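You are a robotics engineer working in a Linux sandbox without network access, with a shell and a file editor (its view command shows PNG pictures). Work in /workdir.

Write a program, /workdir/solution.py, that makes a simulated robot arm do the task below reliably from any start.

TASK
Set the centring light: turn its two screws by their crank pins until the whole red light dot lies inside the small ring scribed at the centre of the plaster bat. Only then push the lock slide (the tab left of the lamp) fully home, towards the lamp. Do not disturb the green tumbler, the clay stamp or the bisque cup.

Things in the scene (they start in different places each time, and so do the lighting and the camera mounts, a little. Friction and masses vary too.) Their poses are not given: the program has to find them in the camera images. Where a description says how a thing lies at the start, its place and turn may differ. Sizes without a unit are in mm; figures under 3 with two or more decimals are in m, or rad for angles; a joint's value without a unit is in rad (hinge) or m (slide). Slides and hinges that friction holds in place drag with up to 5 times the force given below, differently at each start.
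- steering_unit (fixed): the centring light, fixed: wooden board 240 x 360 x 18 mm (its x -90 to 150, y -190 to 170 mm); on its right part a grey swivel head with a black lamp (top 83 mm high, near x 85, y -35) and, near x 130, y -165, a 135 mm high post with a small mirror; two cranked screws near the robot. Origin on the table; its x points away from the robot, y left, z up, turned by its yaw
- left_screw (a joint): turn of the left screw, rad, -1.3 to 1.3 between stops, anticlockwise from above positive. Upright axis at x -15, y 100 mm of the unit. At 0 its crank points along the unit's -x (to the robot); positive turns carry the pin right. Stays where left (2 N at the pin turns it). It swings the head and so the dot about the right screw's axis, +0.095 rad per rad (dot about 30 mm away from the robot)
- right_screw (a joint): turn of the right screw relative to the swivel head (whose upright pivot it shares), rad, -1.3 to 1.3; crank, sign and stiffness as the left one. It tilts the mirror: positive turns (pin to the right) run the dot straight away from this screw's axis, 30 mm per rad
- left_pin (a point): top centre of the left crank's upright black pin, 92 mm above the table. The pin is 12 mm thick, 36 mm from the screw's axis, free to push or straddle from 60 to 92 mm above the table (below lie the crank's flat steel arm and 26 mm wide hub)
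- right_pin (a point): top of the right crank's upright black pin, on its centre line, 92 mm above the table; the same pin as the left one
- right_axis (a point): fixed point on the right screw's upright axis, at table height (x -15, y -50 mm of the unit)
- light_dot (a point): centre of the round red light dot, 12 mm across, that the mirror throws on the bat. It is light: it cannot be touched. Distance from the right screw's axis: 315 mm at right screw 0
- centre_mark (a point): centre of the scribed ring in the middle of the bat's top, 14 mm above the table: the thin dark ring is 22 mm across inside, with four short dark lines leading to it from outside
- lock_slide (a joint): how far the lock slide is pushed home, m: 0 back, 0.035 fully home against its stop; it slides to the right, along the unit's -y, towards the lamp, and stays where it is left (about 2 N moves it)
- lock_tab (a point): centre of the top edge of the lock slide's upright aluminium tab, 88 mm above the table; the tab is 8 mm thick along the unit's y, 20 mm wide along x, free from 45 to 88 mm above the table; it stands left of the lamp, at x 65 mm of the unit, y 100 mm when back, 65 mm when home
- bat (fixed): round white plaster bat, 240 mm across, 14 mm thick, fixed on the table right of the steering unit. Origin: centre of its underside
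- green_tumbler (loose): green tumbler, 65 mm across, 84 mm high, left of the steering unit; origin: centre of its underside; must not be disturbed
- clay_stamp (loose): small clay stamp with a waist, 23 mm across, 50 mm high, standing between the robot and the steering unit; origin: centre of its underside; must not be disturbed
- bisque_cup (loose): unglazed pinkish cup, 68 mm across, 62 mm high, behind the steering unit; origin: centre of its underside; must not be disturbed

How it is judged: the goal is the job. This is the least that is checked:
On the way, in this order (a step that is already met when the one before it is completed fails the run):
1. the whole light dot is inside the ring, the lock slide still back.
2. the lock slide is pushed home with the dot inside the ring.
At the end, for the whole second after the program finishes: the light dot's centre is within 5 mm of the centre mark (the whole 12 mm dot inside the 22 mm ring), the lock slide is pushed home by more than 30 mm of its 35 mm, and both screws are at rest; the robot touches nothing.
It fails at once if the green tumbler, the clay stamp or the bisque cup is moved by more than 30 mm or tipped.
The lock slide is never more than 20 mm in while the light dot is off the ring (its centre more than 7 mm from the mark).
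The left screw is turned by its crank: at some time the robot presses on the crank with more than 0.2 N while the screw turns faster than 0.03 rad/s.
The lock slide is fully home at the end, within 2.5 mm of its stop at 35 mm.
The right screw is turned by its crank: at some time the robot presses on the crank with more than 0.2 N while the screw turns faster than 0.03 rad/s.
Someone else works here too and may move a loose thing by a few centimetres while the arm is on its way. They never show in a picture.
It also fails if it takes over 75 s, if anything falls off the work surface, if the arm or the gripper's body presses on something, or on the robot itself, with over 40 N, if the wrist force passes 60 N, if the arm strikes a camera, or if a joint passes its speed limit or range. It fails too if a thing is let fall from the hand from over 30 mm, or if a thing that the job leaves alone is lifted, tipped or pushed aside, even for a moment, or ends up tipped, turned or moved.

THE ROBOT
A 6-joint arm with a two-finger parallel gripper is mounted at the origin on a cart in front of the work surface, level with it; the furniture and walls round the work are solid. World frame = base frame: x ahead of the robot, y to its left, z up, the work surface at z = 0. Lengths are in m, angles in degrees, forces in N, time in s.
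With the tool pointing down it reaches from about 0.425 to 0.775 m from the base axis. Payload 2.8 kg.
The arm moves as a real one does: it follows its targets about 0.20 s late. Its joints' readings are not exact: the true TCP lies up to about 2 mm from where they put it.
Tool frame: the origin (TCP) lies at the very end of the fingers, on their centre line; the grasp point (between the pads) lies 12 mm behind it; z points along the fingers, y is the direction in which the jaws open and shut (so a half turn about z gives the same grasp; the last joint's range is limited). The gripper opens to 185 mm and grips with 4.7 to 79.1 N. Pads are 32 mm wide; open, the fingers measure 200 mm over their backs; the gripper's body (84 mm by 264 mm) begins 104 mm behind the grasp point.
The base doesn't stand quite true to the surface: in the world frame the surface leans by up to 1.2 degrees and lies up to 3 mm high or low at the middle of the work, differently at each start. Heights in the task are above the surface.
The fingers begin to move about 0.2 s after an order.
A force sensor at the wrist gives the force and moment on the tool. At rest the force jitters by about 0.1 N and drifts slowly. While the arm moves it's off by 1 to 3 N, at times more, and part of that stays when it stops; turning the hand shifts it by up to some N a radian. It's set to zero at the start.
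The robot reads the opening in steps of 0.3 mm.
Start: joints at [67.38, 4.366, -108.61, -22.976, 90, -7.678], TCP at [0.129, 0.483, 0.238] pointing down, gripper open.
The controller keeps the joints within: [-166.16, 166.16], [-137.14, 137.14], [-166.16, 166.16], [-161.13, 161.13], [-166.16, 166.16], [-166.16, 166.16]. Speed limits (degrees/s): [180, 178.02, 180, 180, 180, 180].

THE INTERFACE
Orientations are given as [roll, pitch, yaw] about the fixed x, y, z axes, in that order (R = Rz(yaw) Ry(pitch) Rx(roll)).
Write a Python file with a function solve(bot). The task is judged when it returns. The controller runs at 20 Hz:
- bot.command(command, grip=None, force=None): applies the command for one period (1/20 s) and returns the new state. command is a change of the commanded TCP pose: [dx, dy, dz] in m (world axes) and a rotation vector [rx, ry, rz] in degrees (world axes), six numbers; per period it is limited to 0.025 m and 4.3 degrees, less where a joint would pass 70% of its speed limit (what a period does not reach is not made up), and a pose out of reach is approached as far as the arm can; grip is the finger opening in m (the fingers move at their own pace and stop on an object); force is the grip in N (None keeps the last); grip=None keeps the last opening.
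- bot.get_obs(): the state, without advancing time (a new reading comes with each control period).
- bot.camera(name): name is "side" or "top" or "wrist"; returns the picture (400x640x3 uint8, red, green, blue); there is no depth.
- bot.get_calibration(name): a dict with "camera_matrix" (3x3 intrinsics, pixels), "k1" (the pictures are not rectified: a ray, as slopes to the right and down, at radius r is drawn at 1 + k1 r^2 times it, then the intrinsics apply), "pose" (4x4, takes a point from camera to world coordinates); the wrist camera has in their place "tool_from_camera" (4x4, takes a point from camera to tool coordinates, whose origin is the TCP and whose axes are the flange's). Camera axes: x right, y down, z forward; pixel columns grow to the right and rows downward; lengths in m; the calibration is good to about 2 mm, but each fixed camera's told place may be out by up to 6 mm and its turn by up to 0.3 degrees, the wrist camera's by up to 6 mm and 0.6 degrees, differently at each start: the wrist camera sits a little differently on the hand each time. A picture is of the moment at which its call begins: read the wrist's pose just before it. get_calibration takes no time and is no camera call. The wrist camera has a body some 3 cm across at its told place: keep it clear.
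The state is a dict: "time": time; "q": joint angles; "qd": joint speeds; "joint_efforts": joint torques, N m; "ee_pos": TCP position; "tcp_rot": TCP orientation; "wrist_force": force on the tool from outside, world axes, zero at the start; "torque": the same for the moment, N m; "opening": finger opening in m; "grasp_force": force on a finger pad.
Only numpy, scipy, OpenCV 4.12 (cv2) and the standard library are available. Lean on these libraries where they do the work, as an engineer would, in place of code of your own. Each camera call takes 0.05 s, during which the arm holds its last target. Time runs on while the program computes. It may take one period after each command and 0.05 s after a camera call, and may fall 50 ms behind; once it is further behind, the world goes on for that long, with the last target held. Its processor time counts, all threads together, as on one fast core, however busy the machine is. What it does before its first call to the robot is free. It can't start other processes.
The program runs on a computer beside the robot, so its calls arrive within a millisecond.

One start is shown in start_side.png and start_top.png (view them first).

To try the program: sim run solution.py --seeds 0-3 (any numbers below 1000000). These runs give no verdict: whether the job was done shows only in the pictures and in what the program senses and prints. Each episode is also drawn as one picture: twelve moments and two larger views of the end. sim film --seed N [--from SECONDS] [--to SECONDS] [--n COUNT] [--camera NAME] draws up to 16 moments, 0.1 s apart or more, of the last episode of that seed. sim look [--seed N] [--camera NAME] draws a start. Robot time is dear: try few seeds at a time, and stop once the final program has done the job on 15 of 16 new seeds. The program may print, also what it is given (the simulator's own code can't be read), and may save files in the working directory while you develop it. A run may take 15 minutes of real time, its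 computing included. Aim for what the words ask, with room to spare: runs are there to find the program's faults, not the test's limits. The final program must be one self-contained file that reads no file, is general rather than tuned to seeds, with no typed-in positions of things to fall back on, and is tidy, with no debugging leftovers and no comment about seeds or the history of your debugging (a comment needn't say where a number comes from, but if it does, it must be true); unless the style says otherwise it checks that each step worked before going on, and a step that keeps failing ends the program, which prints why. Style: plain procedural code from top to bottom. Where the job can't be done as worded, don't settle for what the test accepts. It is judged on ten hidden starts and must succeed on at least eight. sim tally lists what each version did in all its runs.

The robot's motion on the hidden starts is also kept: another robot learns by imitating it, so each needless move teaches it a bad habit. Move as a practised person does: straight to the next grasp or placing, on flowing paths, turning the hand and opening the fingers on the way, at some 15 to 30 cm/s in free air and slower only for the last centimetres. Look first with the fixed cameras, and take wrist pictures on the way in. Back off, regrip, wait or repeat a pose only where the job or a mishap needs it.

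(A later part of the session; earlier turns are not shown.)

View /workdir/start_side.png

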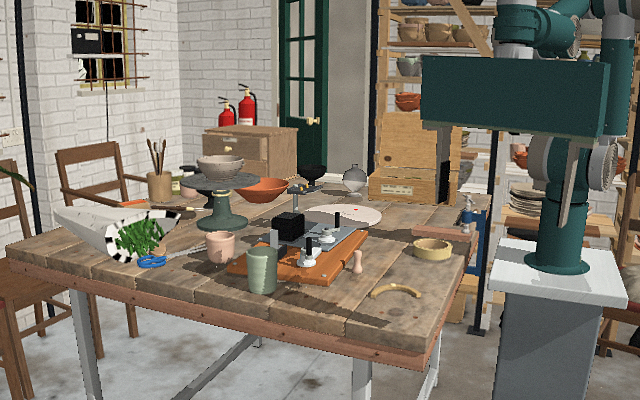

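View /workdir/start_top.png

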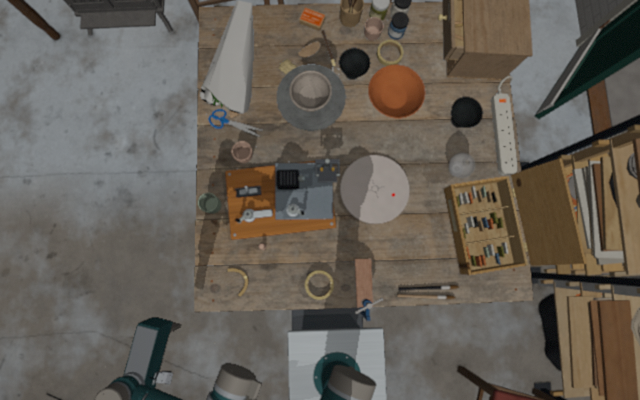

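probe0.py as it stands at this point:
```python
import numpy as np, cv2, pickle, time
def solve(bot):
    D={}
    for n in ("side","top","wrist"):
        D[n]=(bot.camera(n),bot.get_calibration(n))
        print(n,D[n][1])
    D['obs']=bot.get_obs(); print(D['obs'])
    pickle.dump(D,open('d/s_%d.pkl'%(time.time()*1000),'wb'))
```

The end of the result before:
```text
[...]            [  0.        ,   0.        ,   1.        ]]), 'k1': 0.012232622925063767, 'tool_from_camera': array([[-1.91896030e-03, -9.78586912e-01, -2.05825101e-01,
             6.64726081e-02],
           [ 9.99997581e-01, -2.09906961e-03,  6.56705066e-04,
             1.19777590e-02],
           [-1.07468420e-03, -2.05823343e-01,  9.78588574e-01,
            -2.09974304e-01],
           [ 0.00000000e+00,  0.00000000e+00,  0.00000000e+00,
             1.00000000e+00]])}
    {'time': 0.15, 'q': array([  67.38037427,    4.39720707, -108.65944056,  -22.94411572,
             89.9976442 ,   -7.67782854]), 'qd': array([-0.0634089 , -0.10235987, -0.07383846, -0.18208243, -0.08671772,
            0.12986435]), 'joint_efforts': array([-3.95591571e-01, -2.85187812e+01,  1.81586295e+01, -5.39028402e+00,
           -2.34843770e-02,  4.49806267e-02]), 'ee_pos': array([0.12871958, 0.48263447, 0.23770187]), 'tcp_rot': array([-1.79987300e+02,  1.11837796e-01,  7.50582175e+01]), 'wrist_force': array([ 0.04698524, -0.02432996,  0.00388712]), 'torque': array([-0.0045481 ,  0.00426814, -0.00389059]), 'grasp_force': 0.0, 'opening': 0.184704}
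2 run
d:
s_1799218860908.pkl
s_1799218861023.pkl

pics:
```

```bash
cd /workdir; sim run probe0.py --seeds 2-11 | grep -c ran; sim look --seed 3 --camera top; ls pics; cat > v.py <<'E'
import pickle,glob,cv2,numpy as np
fs=sorted(glob.glob('d/s_*.pkl'))
Ds=[pickle.load(open(f,'rb')) for f in fs]
t=[cv2.resize(D['top'][0][110:290,170:450,::-1],None,fx=2.2,fy=2.2,interpolation=cv2.INTER_CUBIC) for D in Ds]
cv2.imwrite('a.png',np.vstack([np.hstack(t[i:i+3]) for i in range(0,12,3)]))
t=[cv2.resize(D['side'][0][150:330,170:450,::-1],None,fx=2.2,fy=2.2,interpolation=cv2.INTER_CUBIC) for D in Ds]
cv2.imwrite('b.png',np.vstack([np.hstack(t[i:i+3]) for i in range(0,12,3)]))
cv2.imwrite('c.png',Ds[0]['wrist'][0][...,::-1])
E
python3 v.py
```

View /workdir/a.png

View /workdir/b.png

View /workdir/c.png

```text
10
picture: /workdir/pics/look_1.png
look_1.png
```

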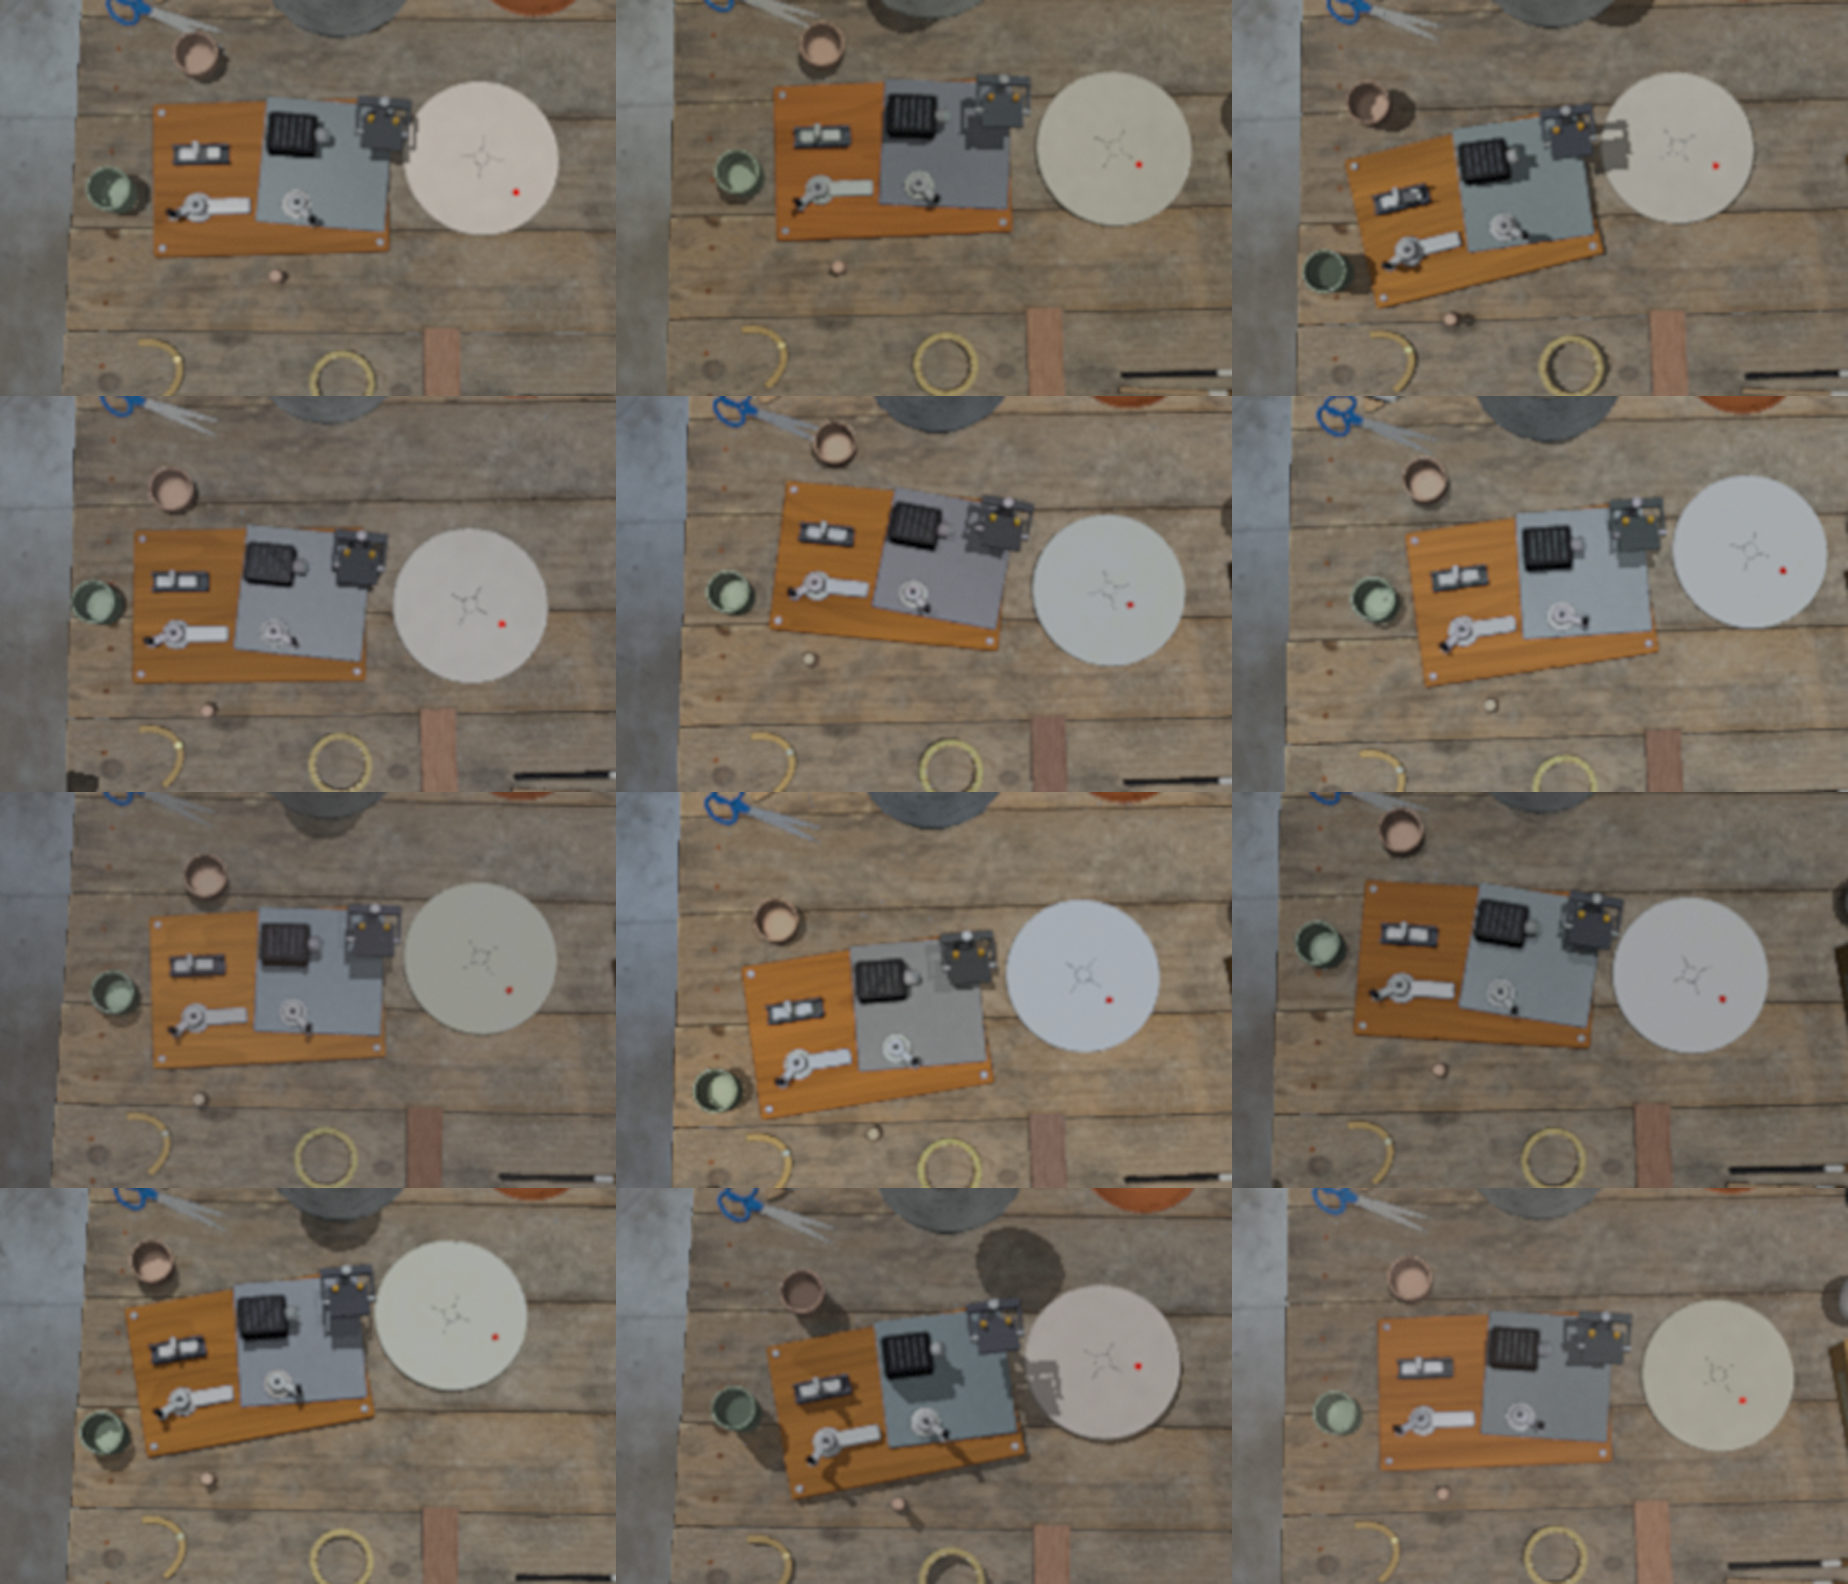

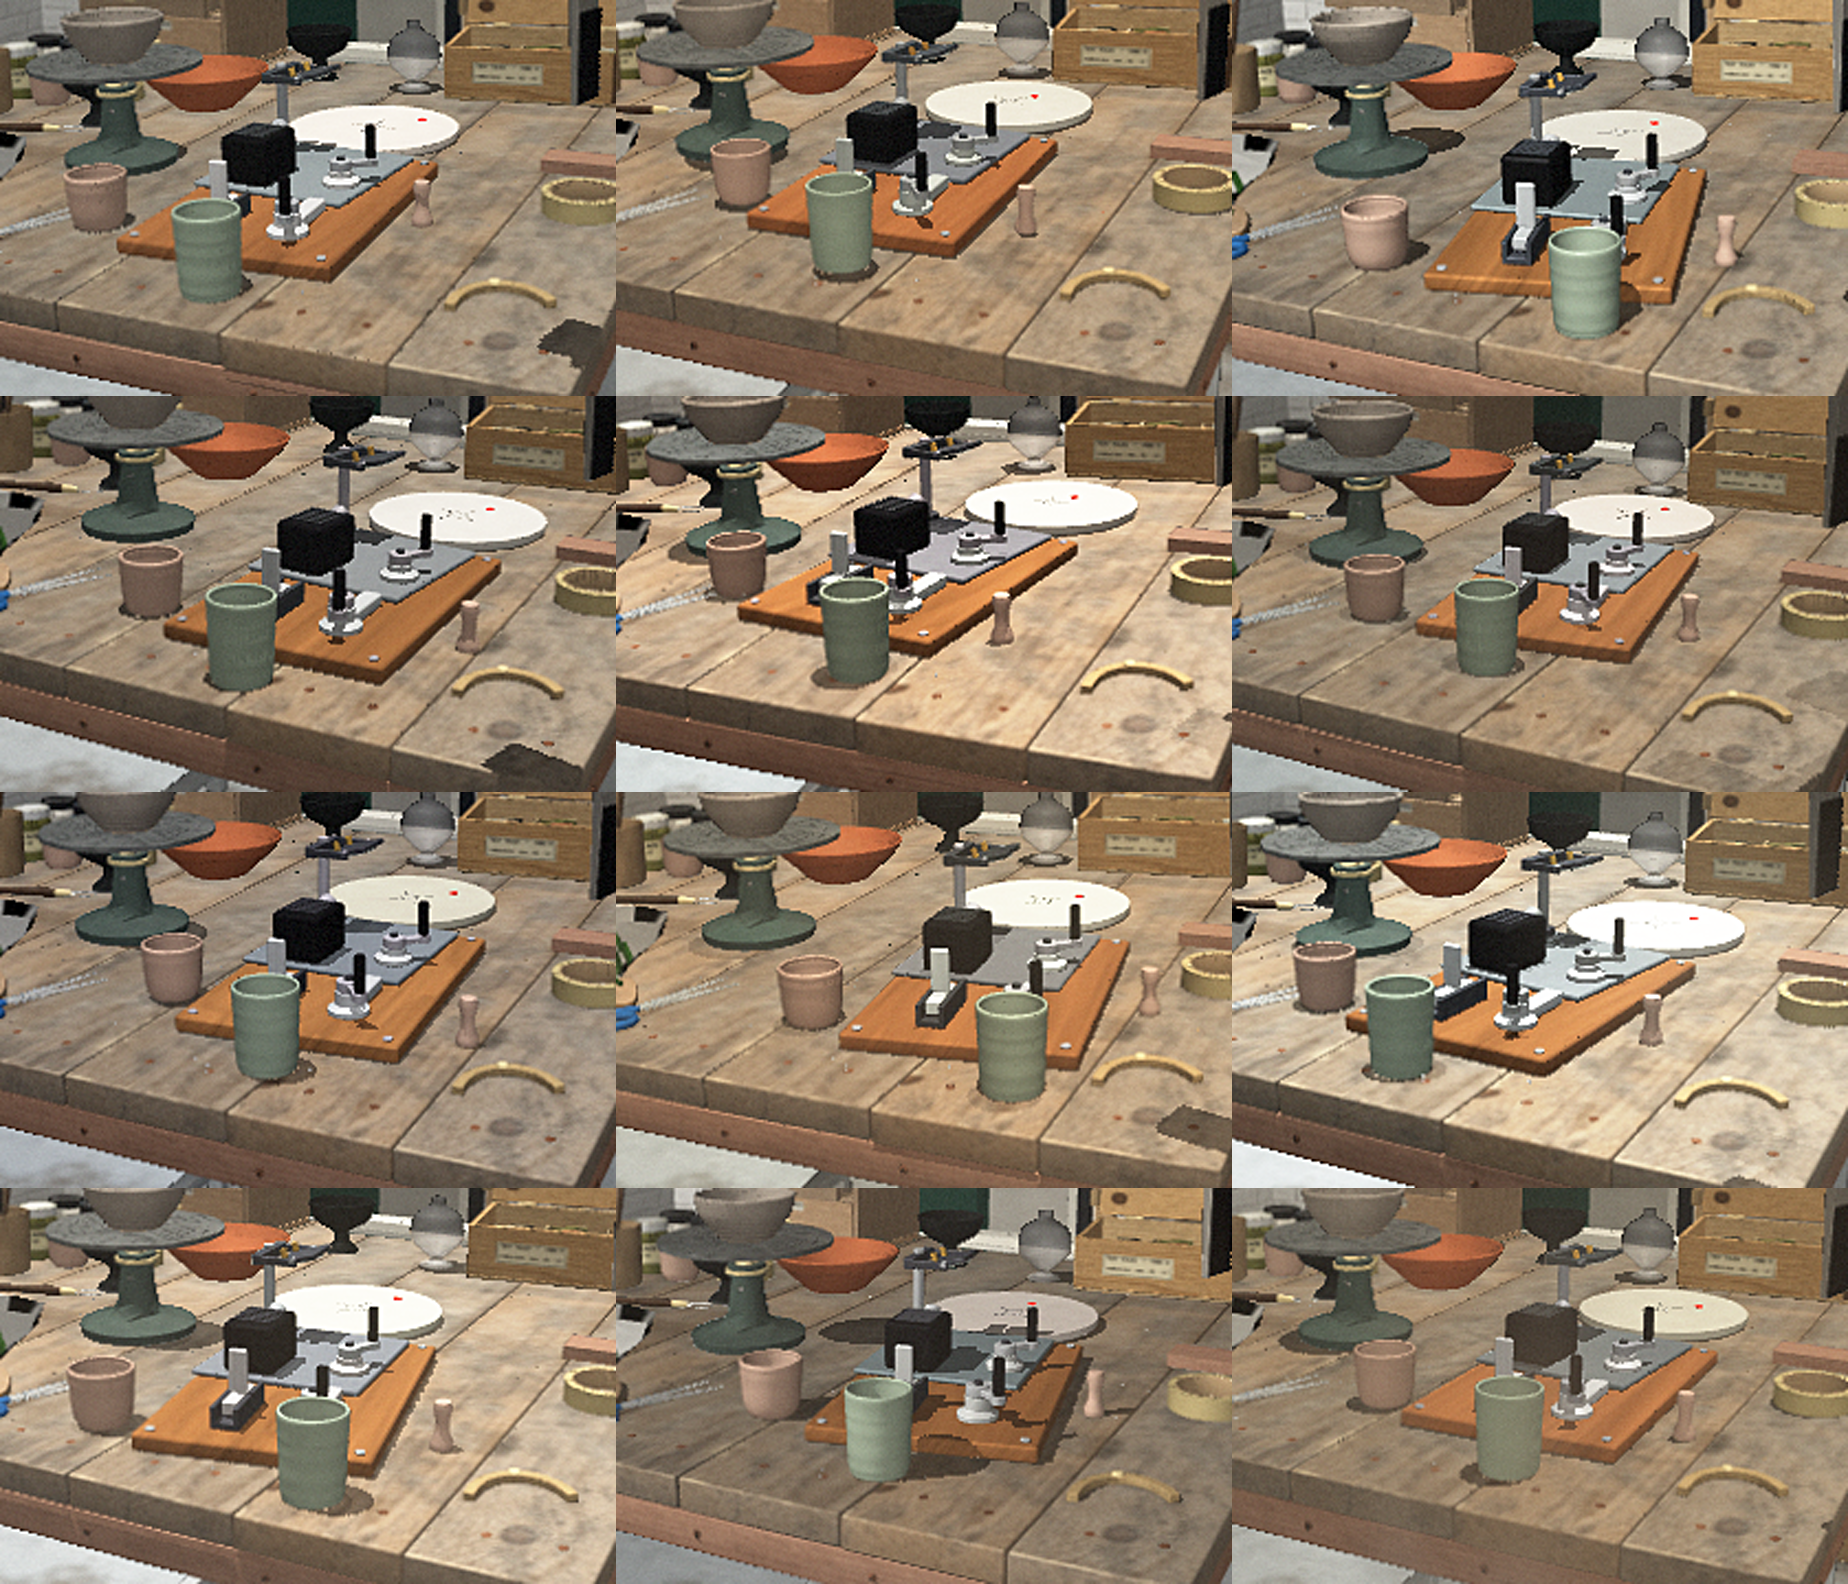

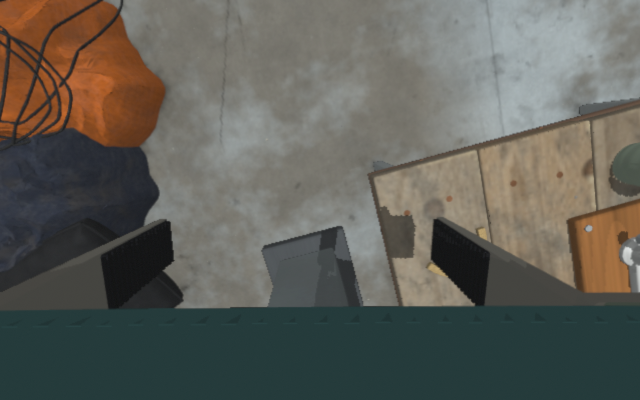

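```bash
cd /workdir; cat > lib.py <<'E'
import numpy as np, cv2
from scipy.spatial.transform import Rotation as Rot
def project(cal,pose,P):
    c=(np.asarray(P,float)-pose[:3,3])@pose[:3,:3]
    s=c[...,:2]/c[...,2:]
    s=s*(1+cal['k1']*(s*s).sum(-1,keepdims=True))
    K=cal['camera_matrix']
    return s*[K[0,0],K[1,1]]+K[:2,2]
def sample(img,uv):
    uv=uv.astype(np.float32)
    return cv2.remap(img,uv[...,0],uv[...,1],cv2.INTER_LINEAR)
def find_board(img,cal):
    step=.004
    xs=np.arange(.25,1.0,step); ys=np.arange(-.45,.65,step)
    X,Y=np.meshgrid(xs,ys,indexing='ij')
    o=sample(img,project(cal,cal['pose'],np.dstack([X,Y,X*0+.018]))).astype(np.float32)
    f=np.clip(((o[...,0]-o[...,2])/(o[...,0]+o[...,2]+10)-.3)/.15,0,1)
    g=np.arange(-60,61)*step
    U,V=np.meshgrid(g,g,indexing='ij')
    best=(-9,)
    for yaw in np.radians(np.arange(-30,30.1,1)):
        x=np.cos(yaw)*U+np.sin(yaw)*V+.03; y=-np.sin(yaw)*U+np.cos(yaw)*V-.01
        d=np.maximum(abs(x-.03)-.12,abs(y+.01)-.18)
        wood=(d<0)&((y>.03)|(x<-.07)); out=(d>0)&(d<.02)
        t=(wood/wood.sum()-out/out.sum()).astype(np.float32)
        r=cv2.matchTemplate(f,t,cv2.TM_CCORR)
        i,j=np.unravel_index(r.argmax(),r.shape)
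        if r[i,j]>best[0]: best=(r[i,j],xs[i+60],ys[j+60],yaw)
    s,x,y,yaw=best
    T=np.eye(4);T[:3,:3]=Rot.from_euler('z',yaw).as_matrix();T[:3,3]=[x,y,0]-T[:3,:3]@[.03,-.01,0]
    return s,T
E
cat > v.py <<'E'
import pickle,glob
from lib import *
Ds=[pickle.load(open(f,'rb')) for f in sorted(glob.glob('d/s_*.pkl'))]
out=[]
for D in Ds:
    img,cal=D['top']; s,T=find_board(img,cal); print(s,T[:2,3],np.degrees(np.arctan2(T[1,0],T[0,0])))
    X,Y=np.meshgrid(np.arange(.2,-.15,-.001),np.arange(.3,-.5,-.001),indexing='ij')
    P=np.dstack([X,Y,X*0+.018])@T[:3,:3].T+T[:3,3]
    o=sample(img,project(cal,cal['pose'],P))[...,::-1].copy()
    cv2.rectangle(o,(130,50),(490,290),(0,255,0)); out.append(o)
cv2.imwrite('a.png',np.vstack([np.hstack(out[i:i+2]) for i in range(0,12,2)]))
E
python3 v.py
cat > probe1.py <<'E'
import pickle,time
E
cat lib.py >> probe1.py; cat >> probe1.py <<'E'
def go(bot,st,p,yaw,T,grip=None):
    p0,y0=st['p'].copy(),st['yaw']; n=int(T*20)
    for k in range(1,n+1):
        u=k/n; s=u*u*(3-2*u)
        q=p0+(p-p0)*s; y=y0+(yaw-y0)*s
        bot.command(list(q-st['p'])+[0,0,y-st['yaw']],grip=grip)
        st['p'],st['yaw']=q,y
    for k in range(10): bot.command([0]*6)
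def solve(bot):
    D={'top':(bot.camera('top'),bot.get_calibration('top')),'wcal':bot.get_calibration('wrist'),'w':[]}
    s,T=find_board(*D['top']); D['T']=T
    def snap():
        o=bot.get_obs(); D['w'].append((o,bot.camera('wrist'),bot.camera('top')));print(o['ee_pos'],o['tcp_rot'],o['q'],o['opening'])
    snap()
    o=bot.get_obs(); st={'p':o['ee_pos'].copy(),'yaw':o['tcp_rot'][2]}
    yaw=np.degrees(np.arctan2(T[1,0],T[0,0]))
    U=lambda *p:T[:3,:3]@p+T[:3,3]
    go(bot,st,U(-.04,.14,.2),yaw,2.5,.04);snap()
    go(bot,st,U(-.04,.11,.125),yaw,1);snap()
    go(bot,st,U(-.04,-.07,.125),yaw,1.5);snap()
    go(bot,st,U(.065,.1,.125),yaw,1.5,0.014);snap()
    pickle.dump(D,open('d/p_%d.pkl'%(time.time()*1000),'wb'))
E
sim run probe1.py --seeds 0-1
cat > v2.py <<'E'
import pickle,glob
from lib import *
Ds=[pickle.load(open(f,'rb')) for f in sorted(glob.glob('d/p_*.pkl'))]
cv2.imwrite('b.png',np.vstack([np.hstack([Ds[0]['w'][i][1],Ds[1]['w'][i][1],Ds[0]['w'][i][2]]) for i in range(1,5)])[...,::-1])
E
python3 v2.py
```

View /workdir/a.png

View /workdir/b.png

```text
0.6987541 [0.584 0.168] 0.0
0.76718414 [0.58 0.14] 0.0
0.74685085 [0.52657646 0.19754413] 12.0
0.6987022 [0.516 0.188] 0.0
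0.74362534 [0.59320963 0.15108107] -6.000000000000001
0.71034914 [0.55900492 0.09626938] 7.0
0.51016456 [0.53537551 0.14988295] 4.0
0.75861645 [0.49490023 0.17172749] 8.0
0.7434423 [0.57277064 0.17406833] -4.0
0.7507063 [0.57864309 0.202092  ] 10.999999999999998
0.74657434 [0.53057646 0.13754413] 12.0
0.5804018 [0.532 0.148] 0.0
seed 0: ran (10.45 s, 0.1 s of it while the program computed)
  peaks (forces smoothed over 0.04 s; joint_speed as a share of its limit): {'wrist_N': 1.05, 'joint_speed': 0.2}
  printed:
    [0.12871748 0.48263898 0.23771332] [-1.79984664e+02  1.09792577e-01  7.50561065e+01] [  67.37916831    4.39591187 -108.65969591  -22.94475057   90.00053164
       -7.67692404] 0.184704
    [0.54388805 0.30874052 0.20100169] [-1.79991942e+02 -1.77220018e-02  4.06936560e-02] [ 23.44812905  25.29859083 -88.51320504 -23.83126055  90.0003544
      23.40743421] 0.039936
    [0.54429512 0.27864036 0.12618792] [-1.79987924e+02 -3.03848999e-02  2.48290319e-03] [ 20.83533521  29.55415844 -99.39659891 -38.98345053  90.00048043
      20.83284925] 0.039936
    [0.54414011 0.09884869 0.12577911] [-1.79998685e+02  2.44103760e-03  3.45163439e-02] [   3.3558167    22.42158884 -112.0977574   -44.51698547   90.00145395
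        3.32130036] 0.039936
    [0.64918617 0.26810209 0.12605665] [-1.79994282e+02 -1.96853355e-02 -1.45716181e-02] [ 16.98074536  41.60177504 -76.3554676  -27.97773969  89.99971461
      16.99531594] 0.01404
seed 1: ran (10.44 s, 0.09 s of it while the program computed)
  peaks (forces smoothed over 0.04 s; joint_speed as a share of its limit): {'wrist_N': 1.04, 'joint_speed': 0.19}
  printed:
    [0.12870943 0.48264851 0.23770614] [-1.79985380e+02  1.10034399e-01  7.50582005e+01] [  67.38087159    4.3976266  -108.65928591  -22.94591131   89.999789
       -7.6773147 ] 0.184704
    [0.53992592 0.28074667 0.20099733] [-1.79992599e+02 -1.65899348e-02  3.92466833e-02] [ 21.16891478  22.87105235 -92.36863299 -25.25782764  90.00092268
      21.12966717] 0.039936
    [0.54033188 0.25064528 0.12620123] [-1.79989161e+02 -3.37740019e-02  2.65365299e-03] [  18.44433949   27.5862197  -102.96916954  -40.59085767   89.99959847
       18.44168252] 0.039936
    [0.54017681 0.07085707 0.12578365] [-1.79999189e+02  7.13594255e-04  3.23278004e-02] [   0.42757858   21.4147513  -113.80051832  -45.21456164   90.00081599
        0.39525078] 0.039936
    [0.64520261 0.24010693 0.1260057 ] [-1.79997063e+02 -1.77246065e-02 -1.83026265e-02] [ 14.84307136  39.63641195 -80.24771555 -29.90201259  89.99829308
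      14.86137326] 0.01404
seed 0 drawn, picture: /workdir/pics/film_14_0.png
seed 1 drawn, picture: /workdir/pics/film_14_1.png
2 run
```

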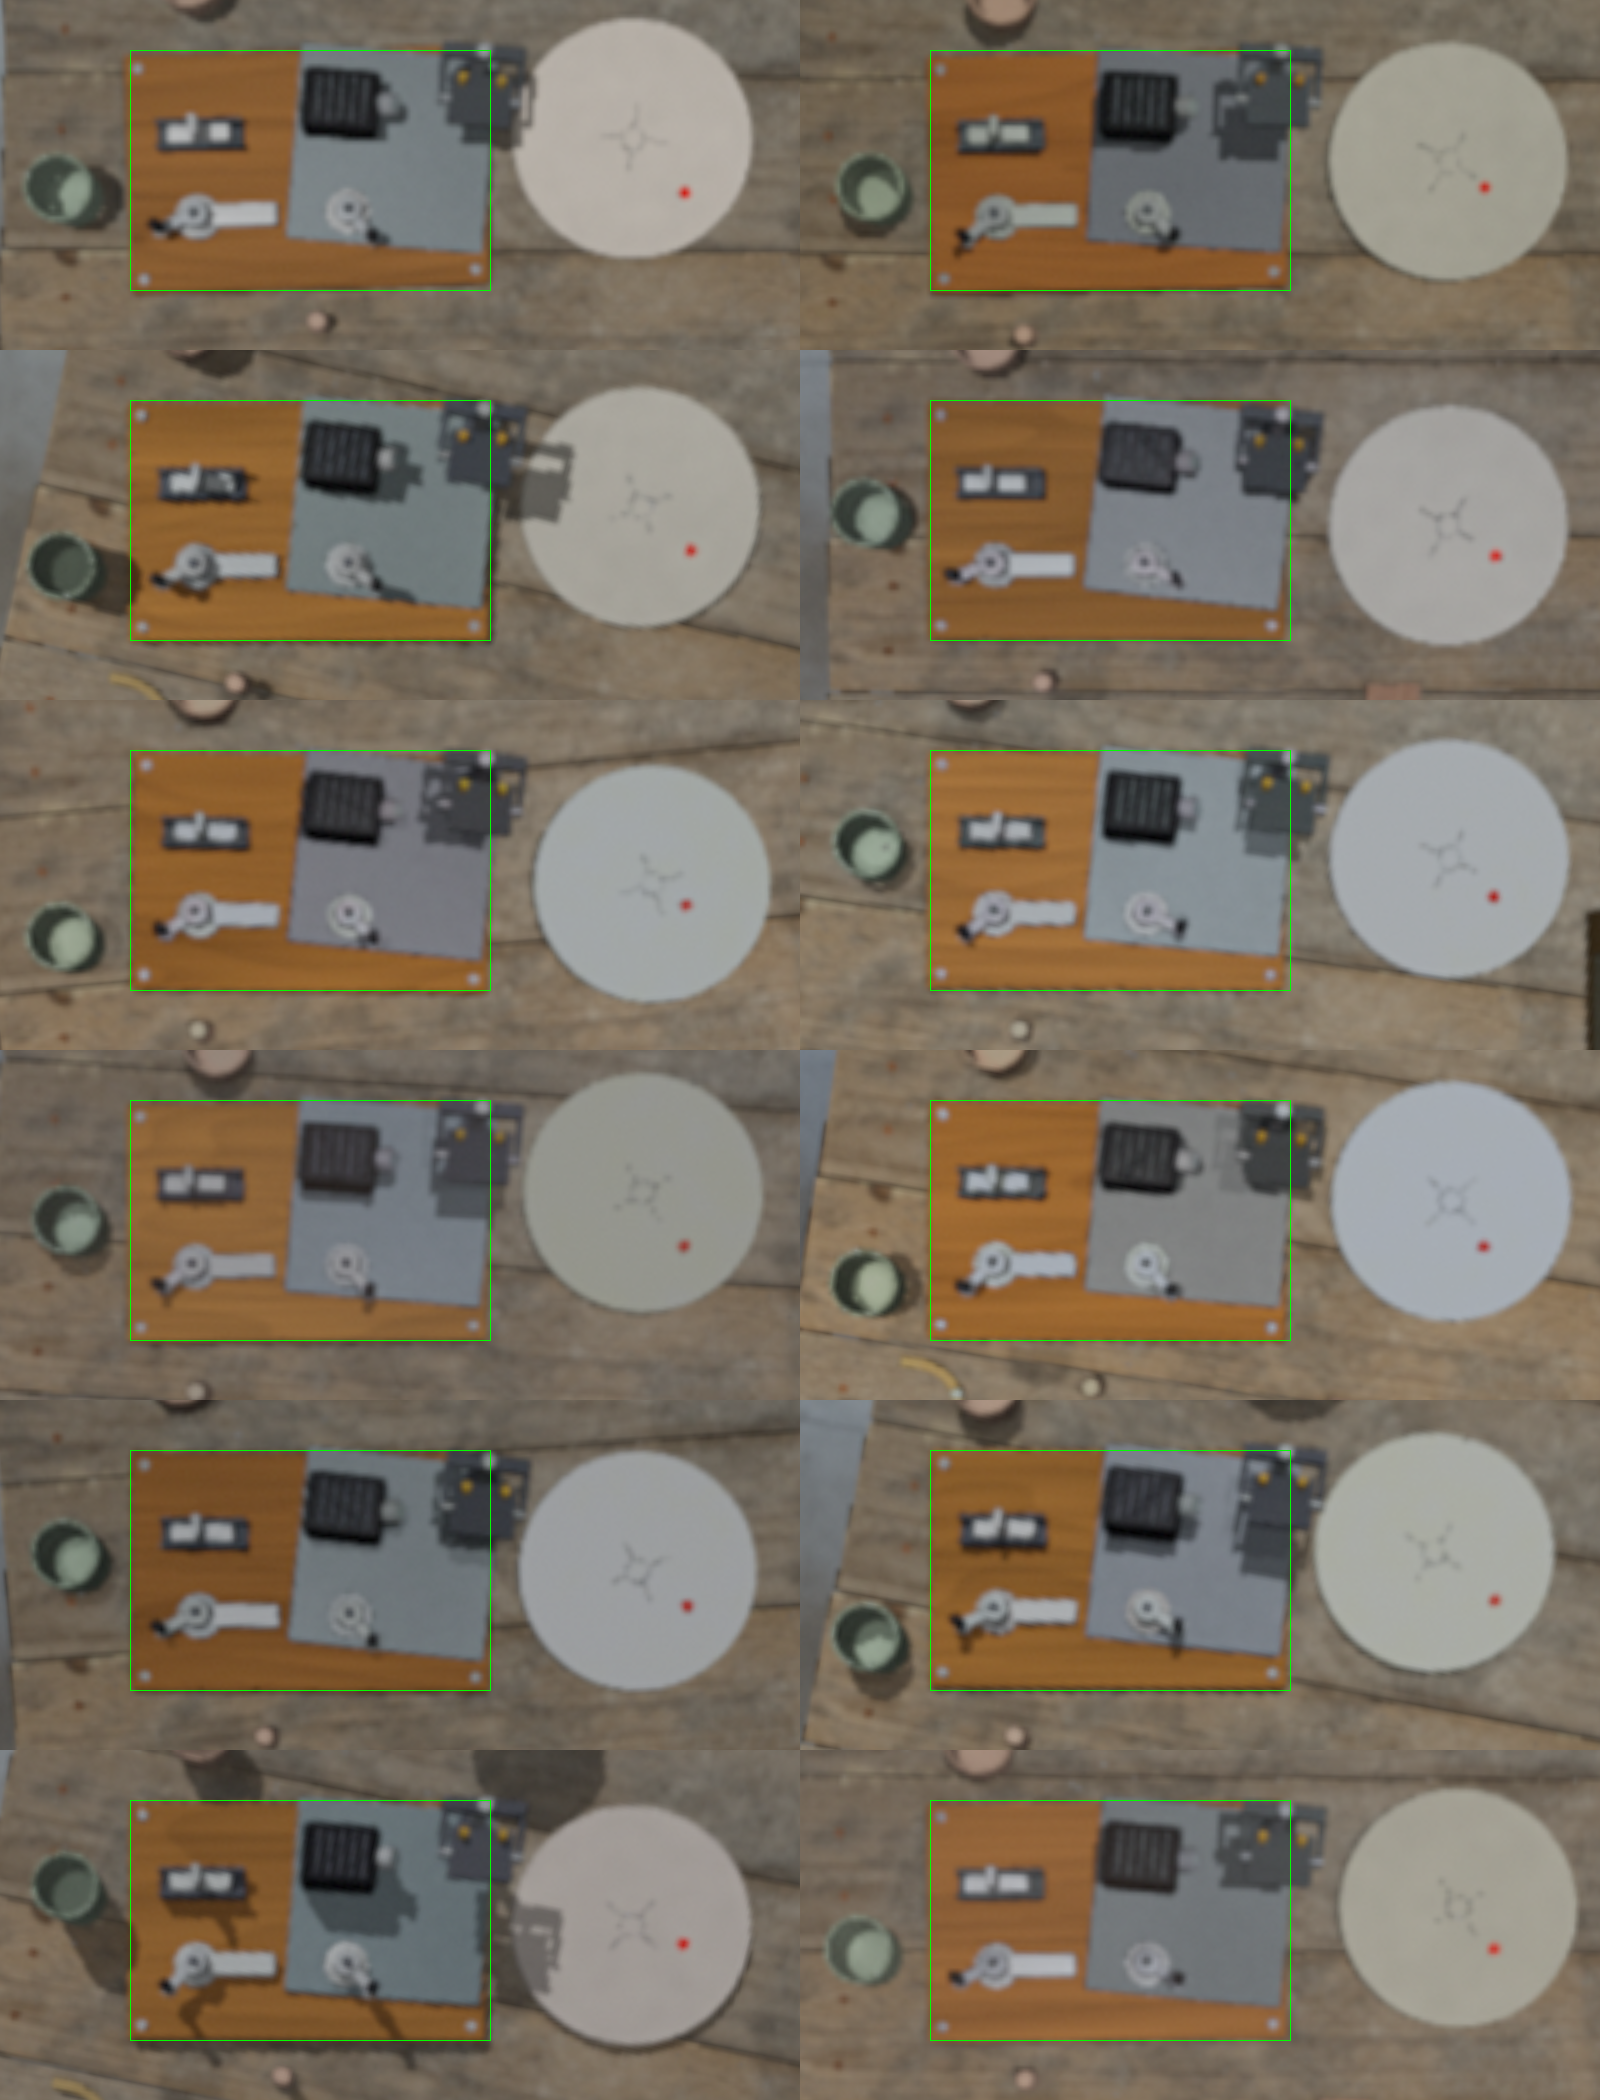

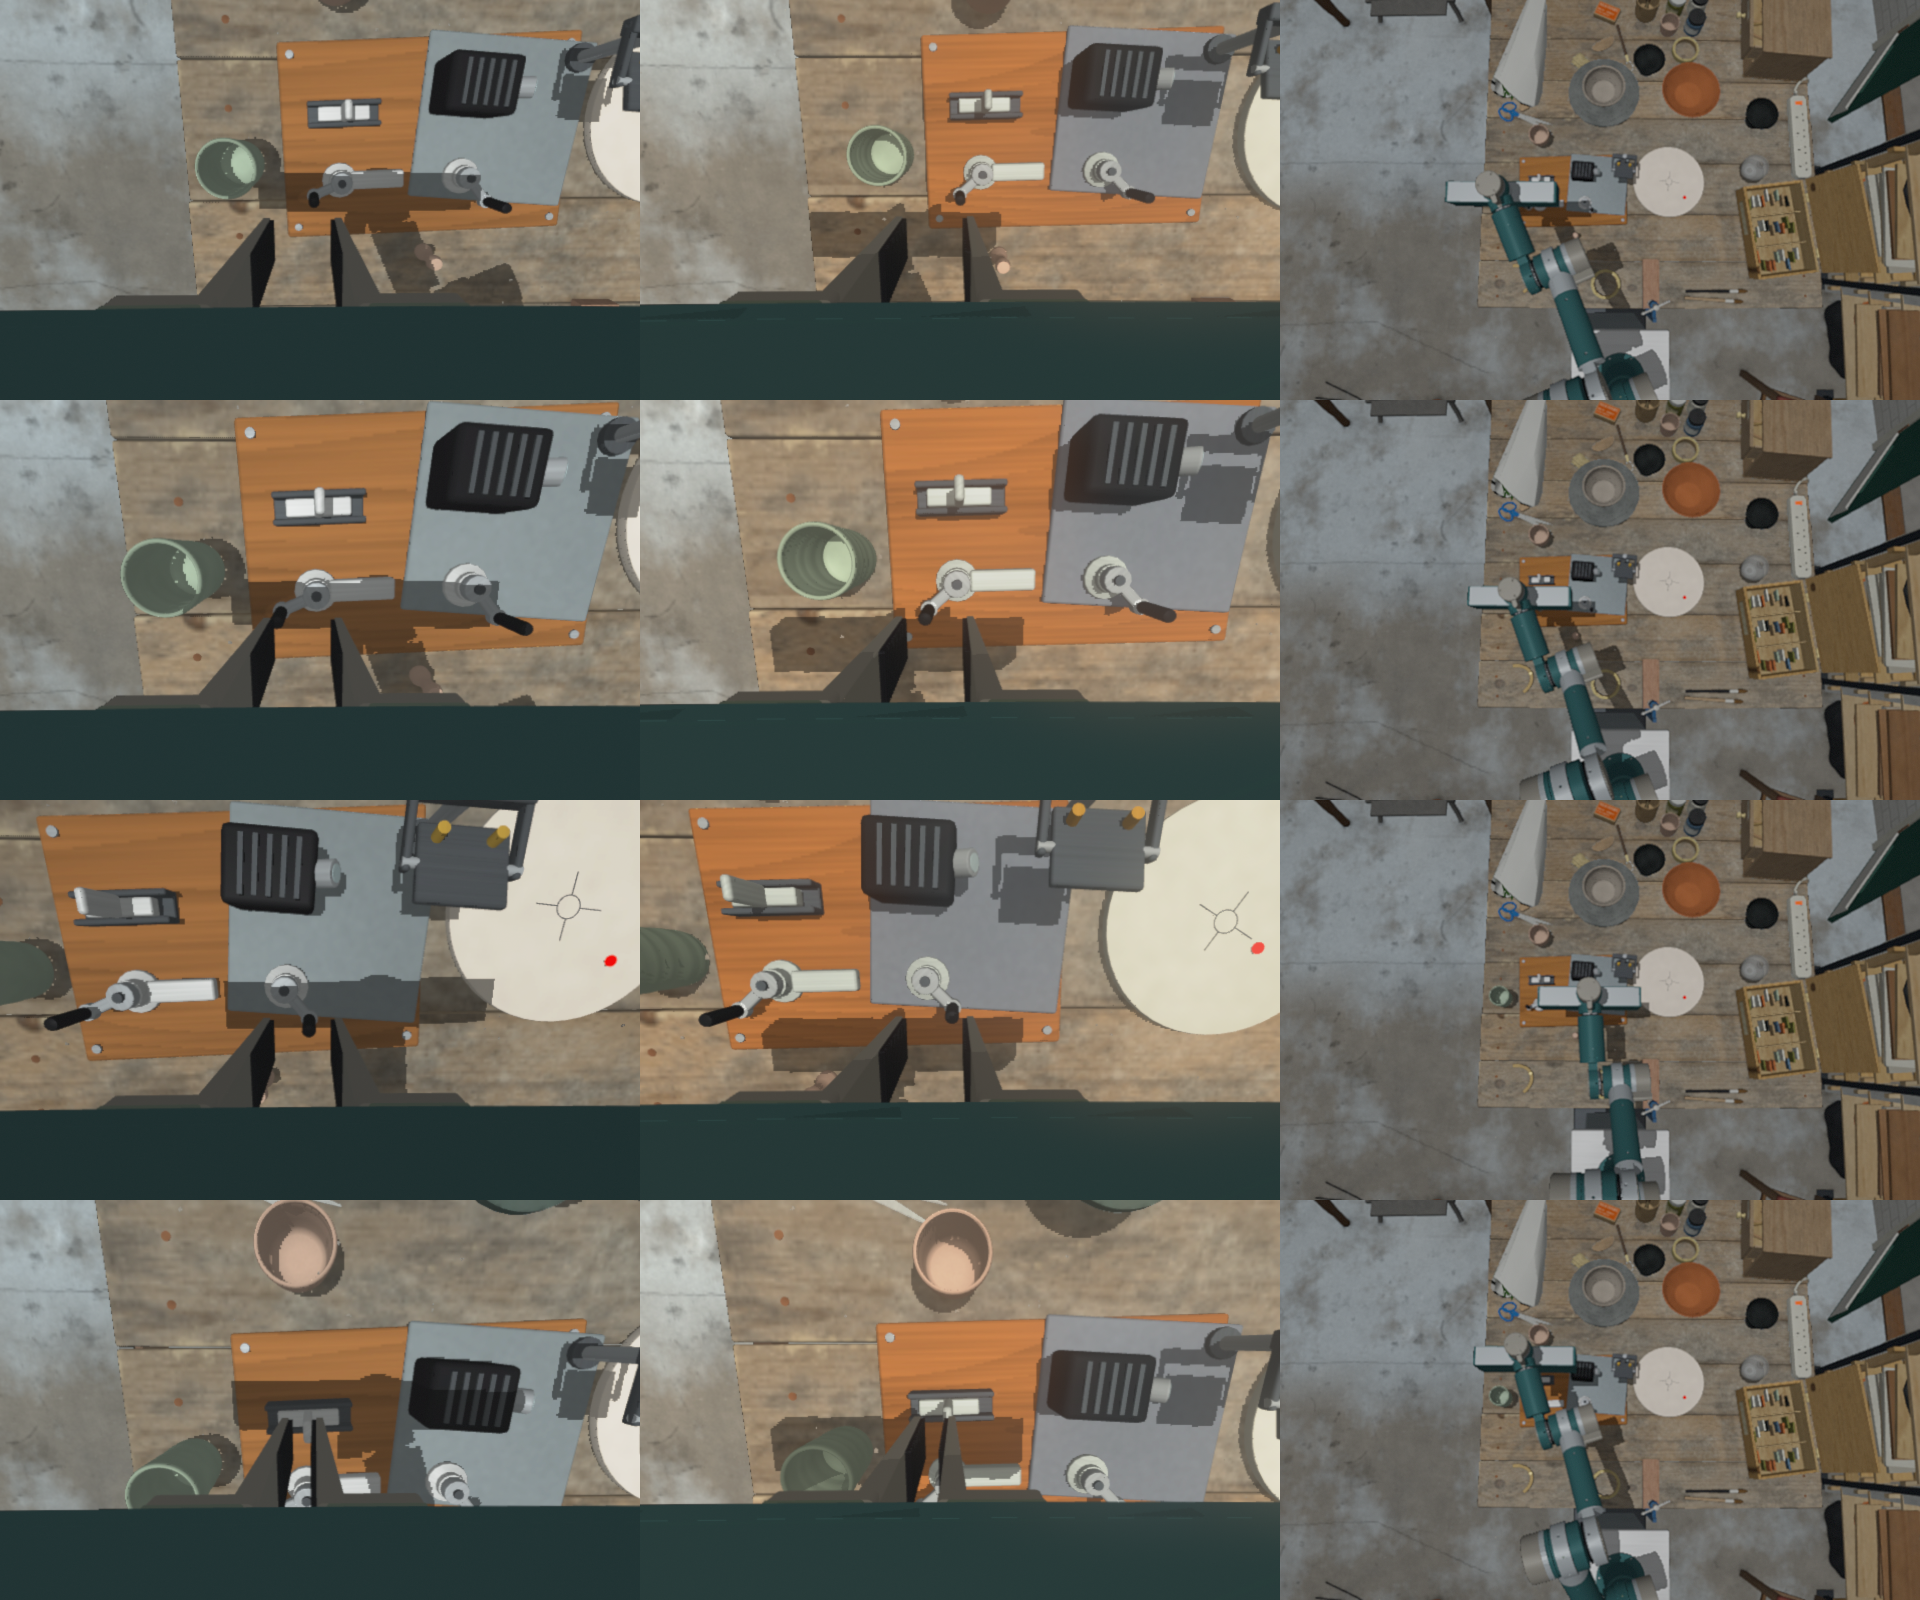

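```bash
cd /workdir; cat > v.py <<'E'
import pickle,glob
from lib import *
Ds=[pickle.load(open(f,'rb')) for f in sorted(glob.glob('d/s_*.pkl'))]
out=[]
for D in Ds:
    img,cal=D['wrist']; w=D['obs']['opening']/2; row=[]
    for sg,c0 in((-1,90),(1,410)):
        o=cv2.resize(img[205:315,c0:c0+100,::-1],None,fx=4,fy=4,interpolation=cv2.INTER_CUBIC)
        o=(255*(o/255.)**.6).astype(np.uint8)
        P=np.array([[.016,sg*w,-.05],[.016,sg*w,0],[-.016,sg*w,0],[-.016,sg*w,-.05]])
        uv=(project(cal,cal['tool_from_camera'],P)-[c0,205]+.5)*4-.5
        cv2.polylines(o,[uv.round().astype(np.int32)],False,(0,255,0)); row.append(o)
    out.append(np.hstack(row))
cv2.imwrite('a.png',np.vstack([np.hstack(out[i:i+2]) for i in range(0,8,2)]))
E
python3 v.py
```

View /workdir/a.png

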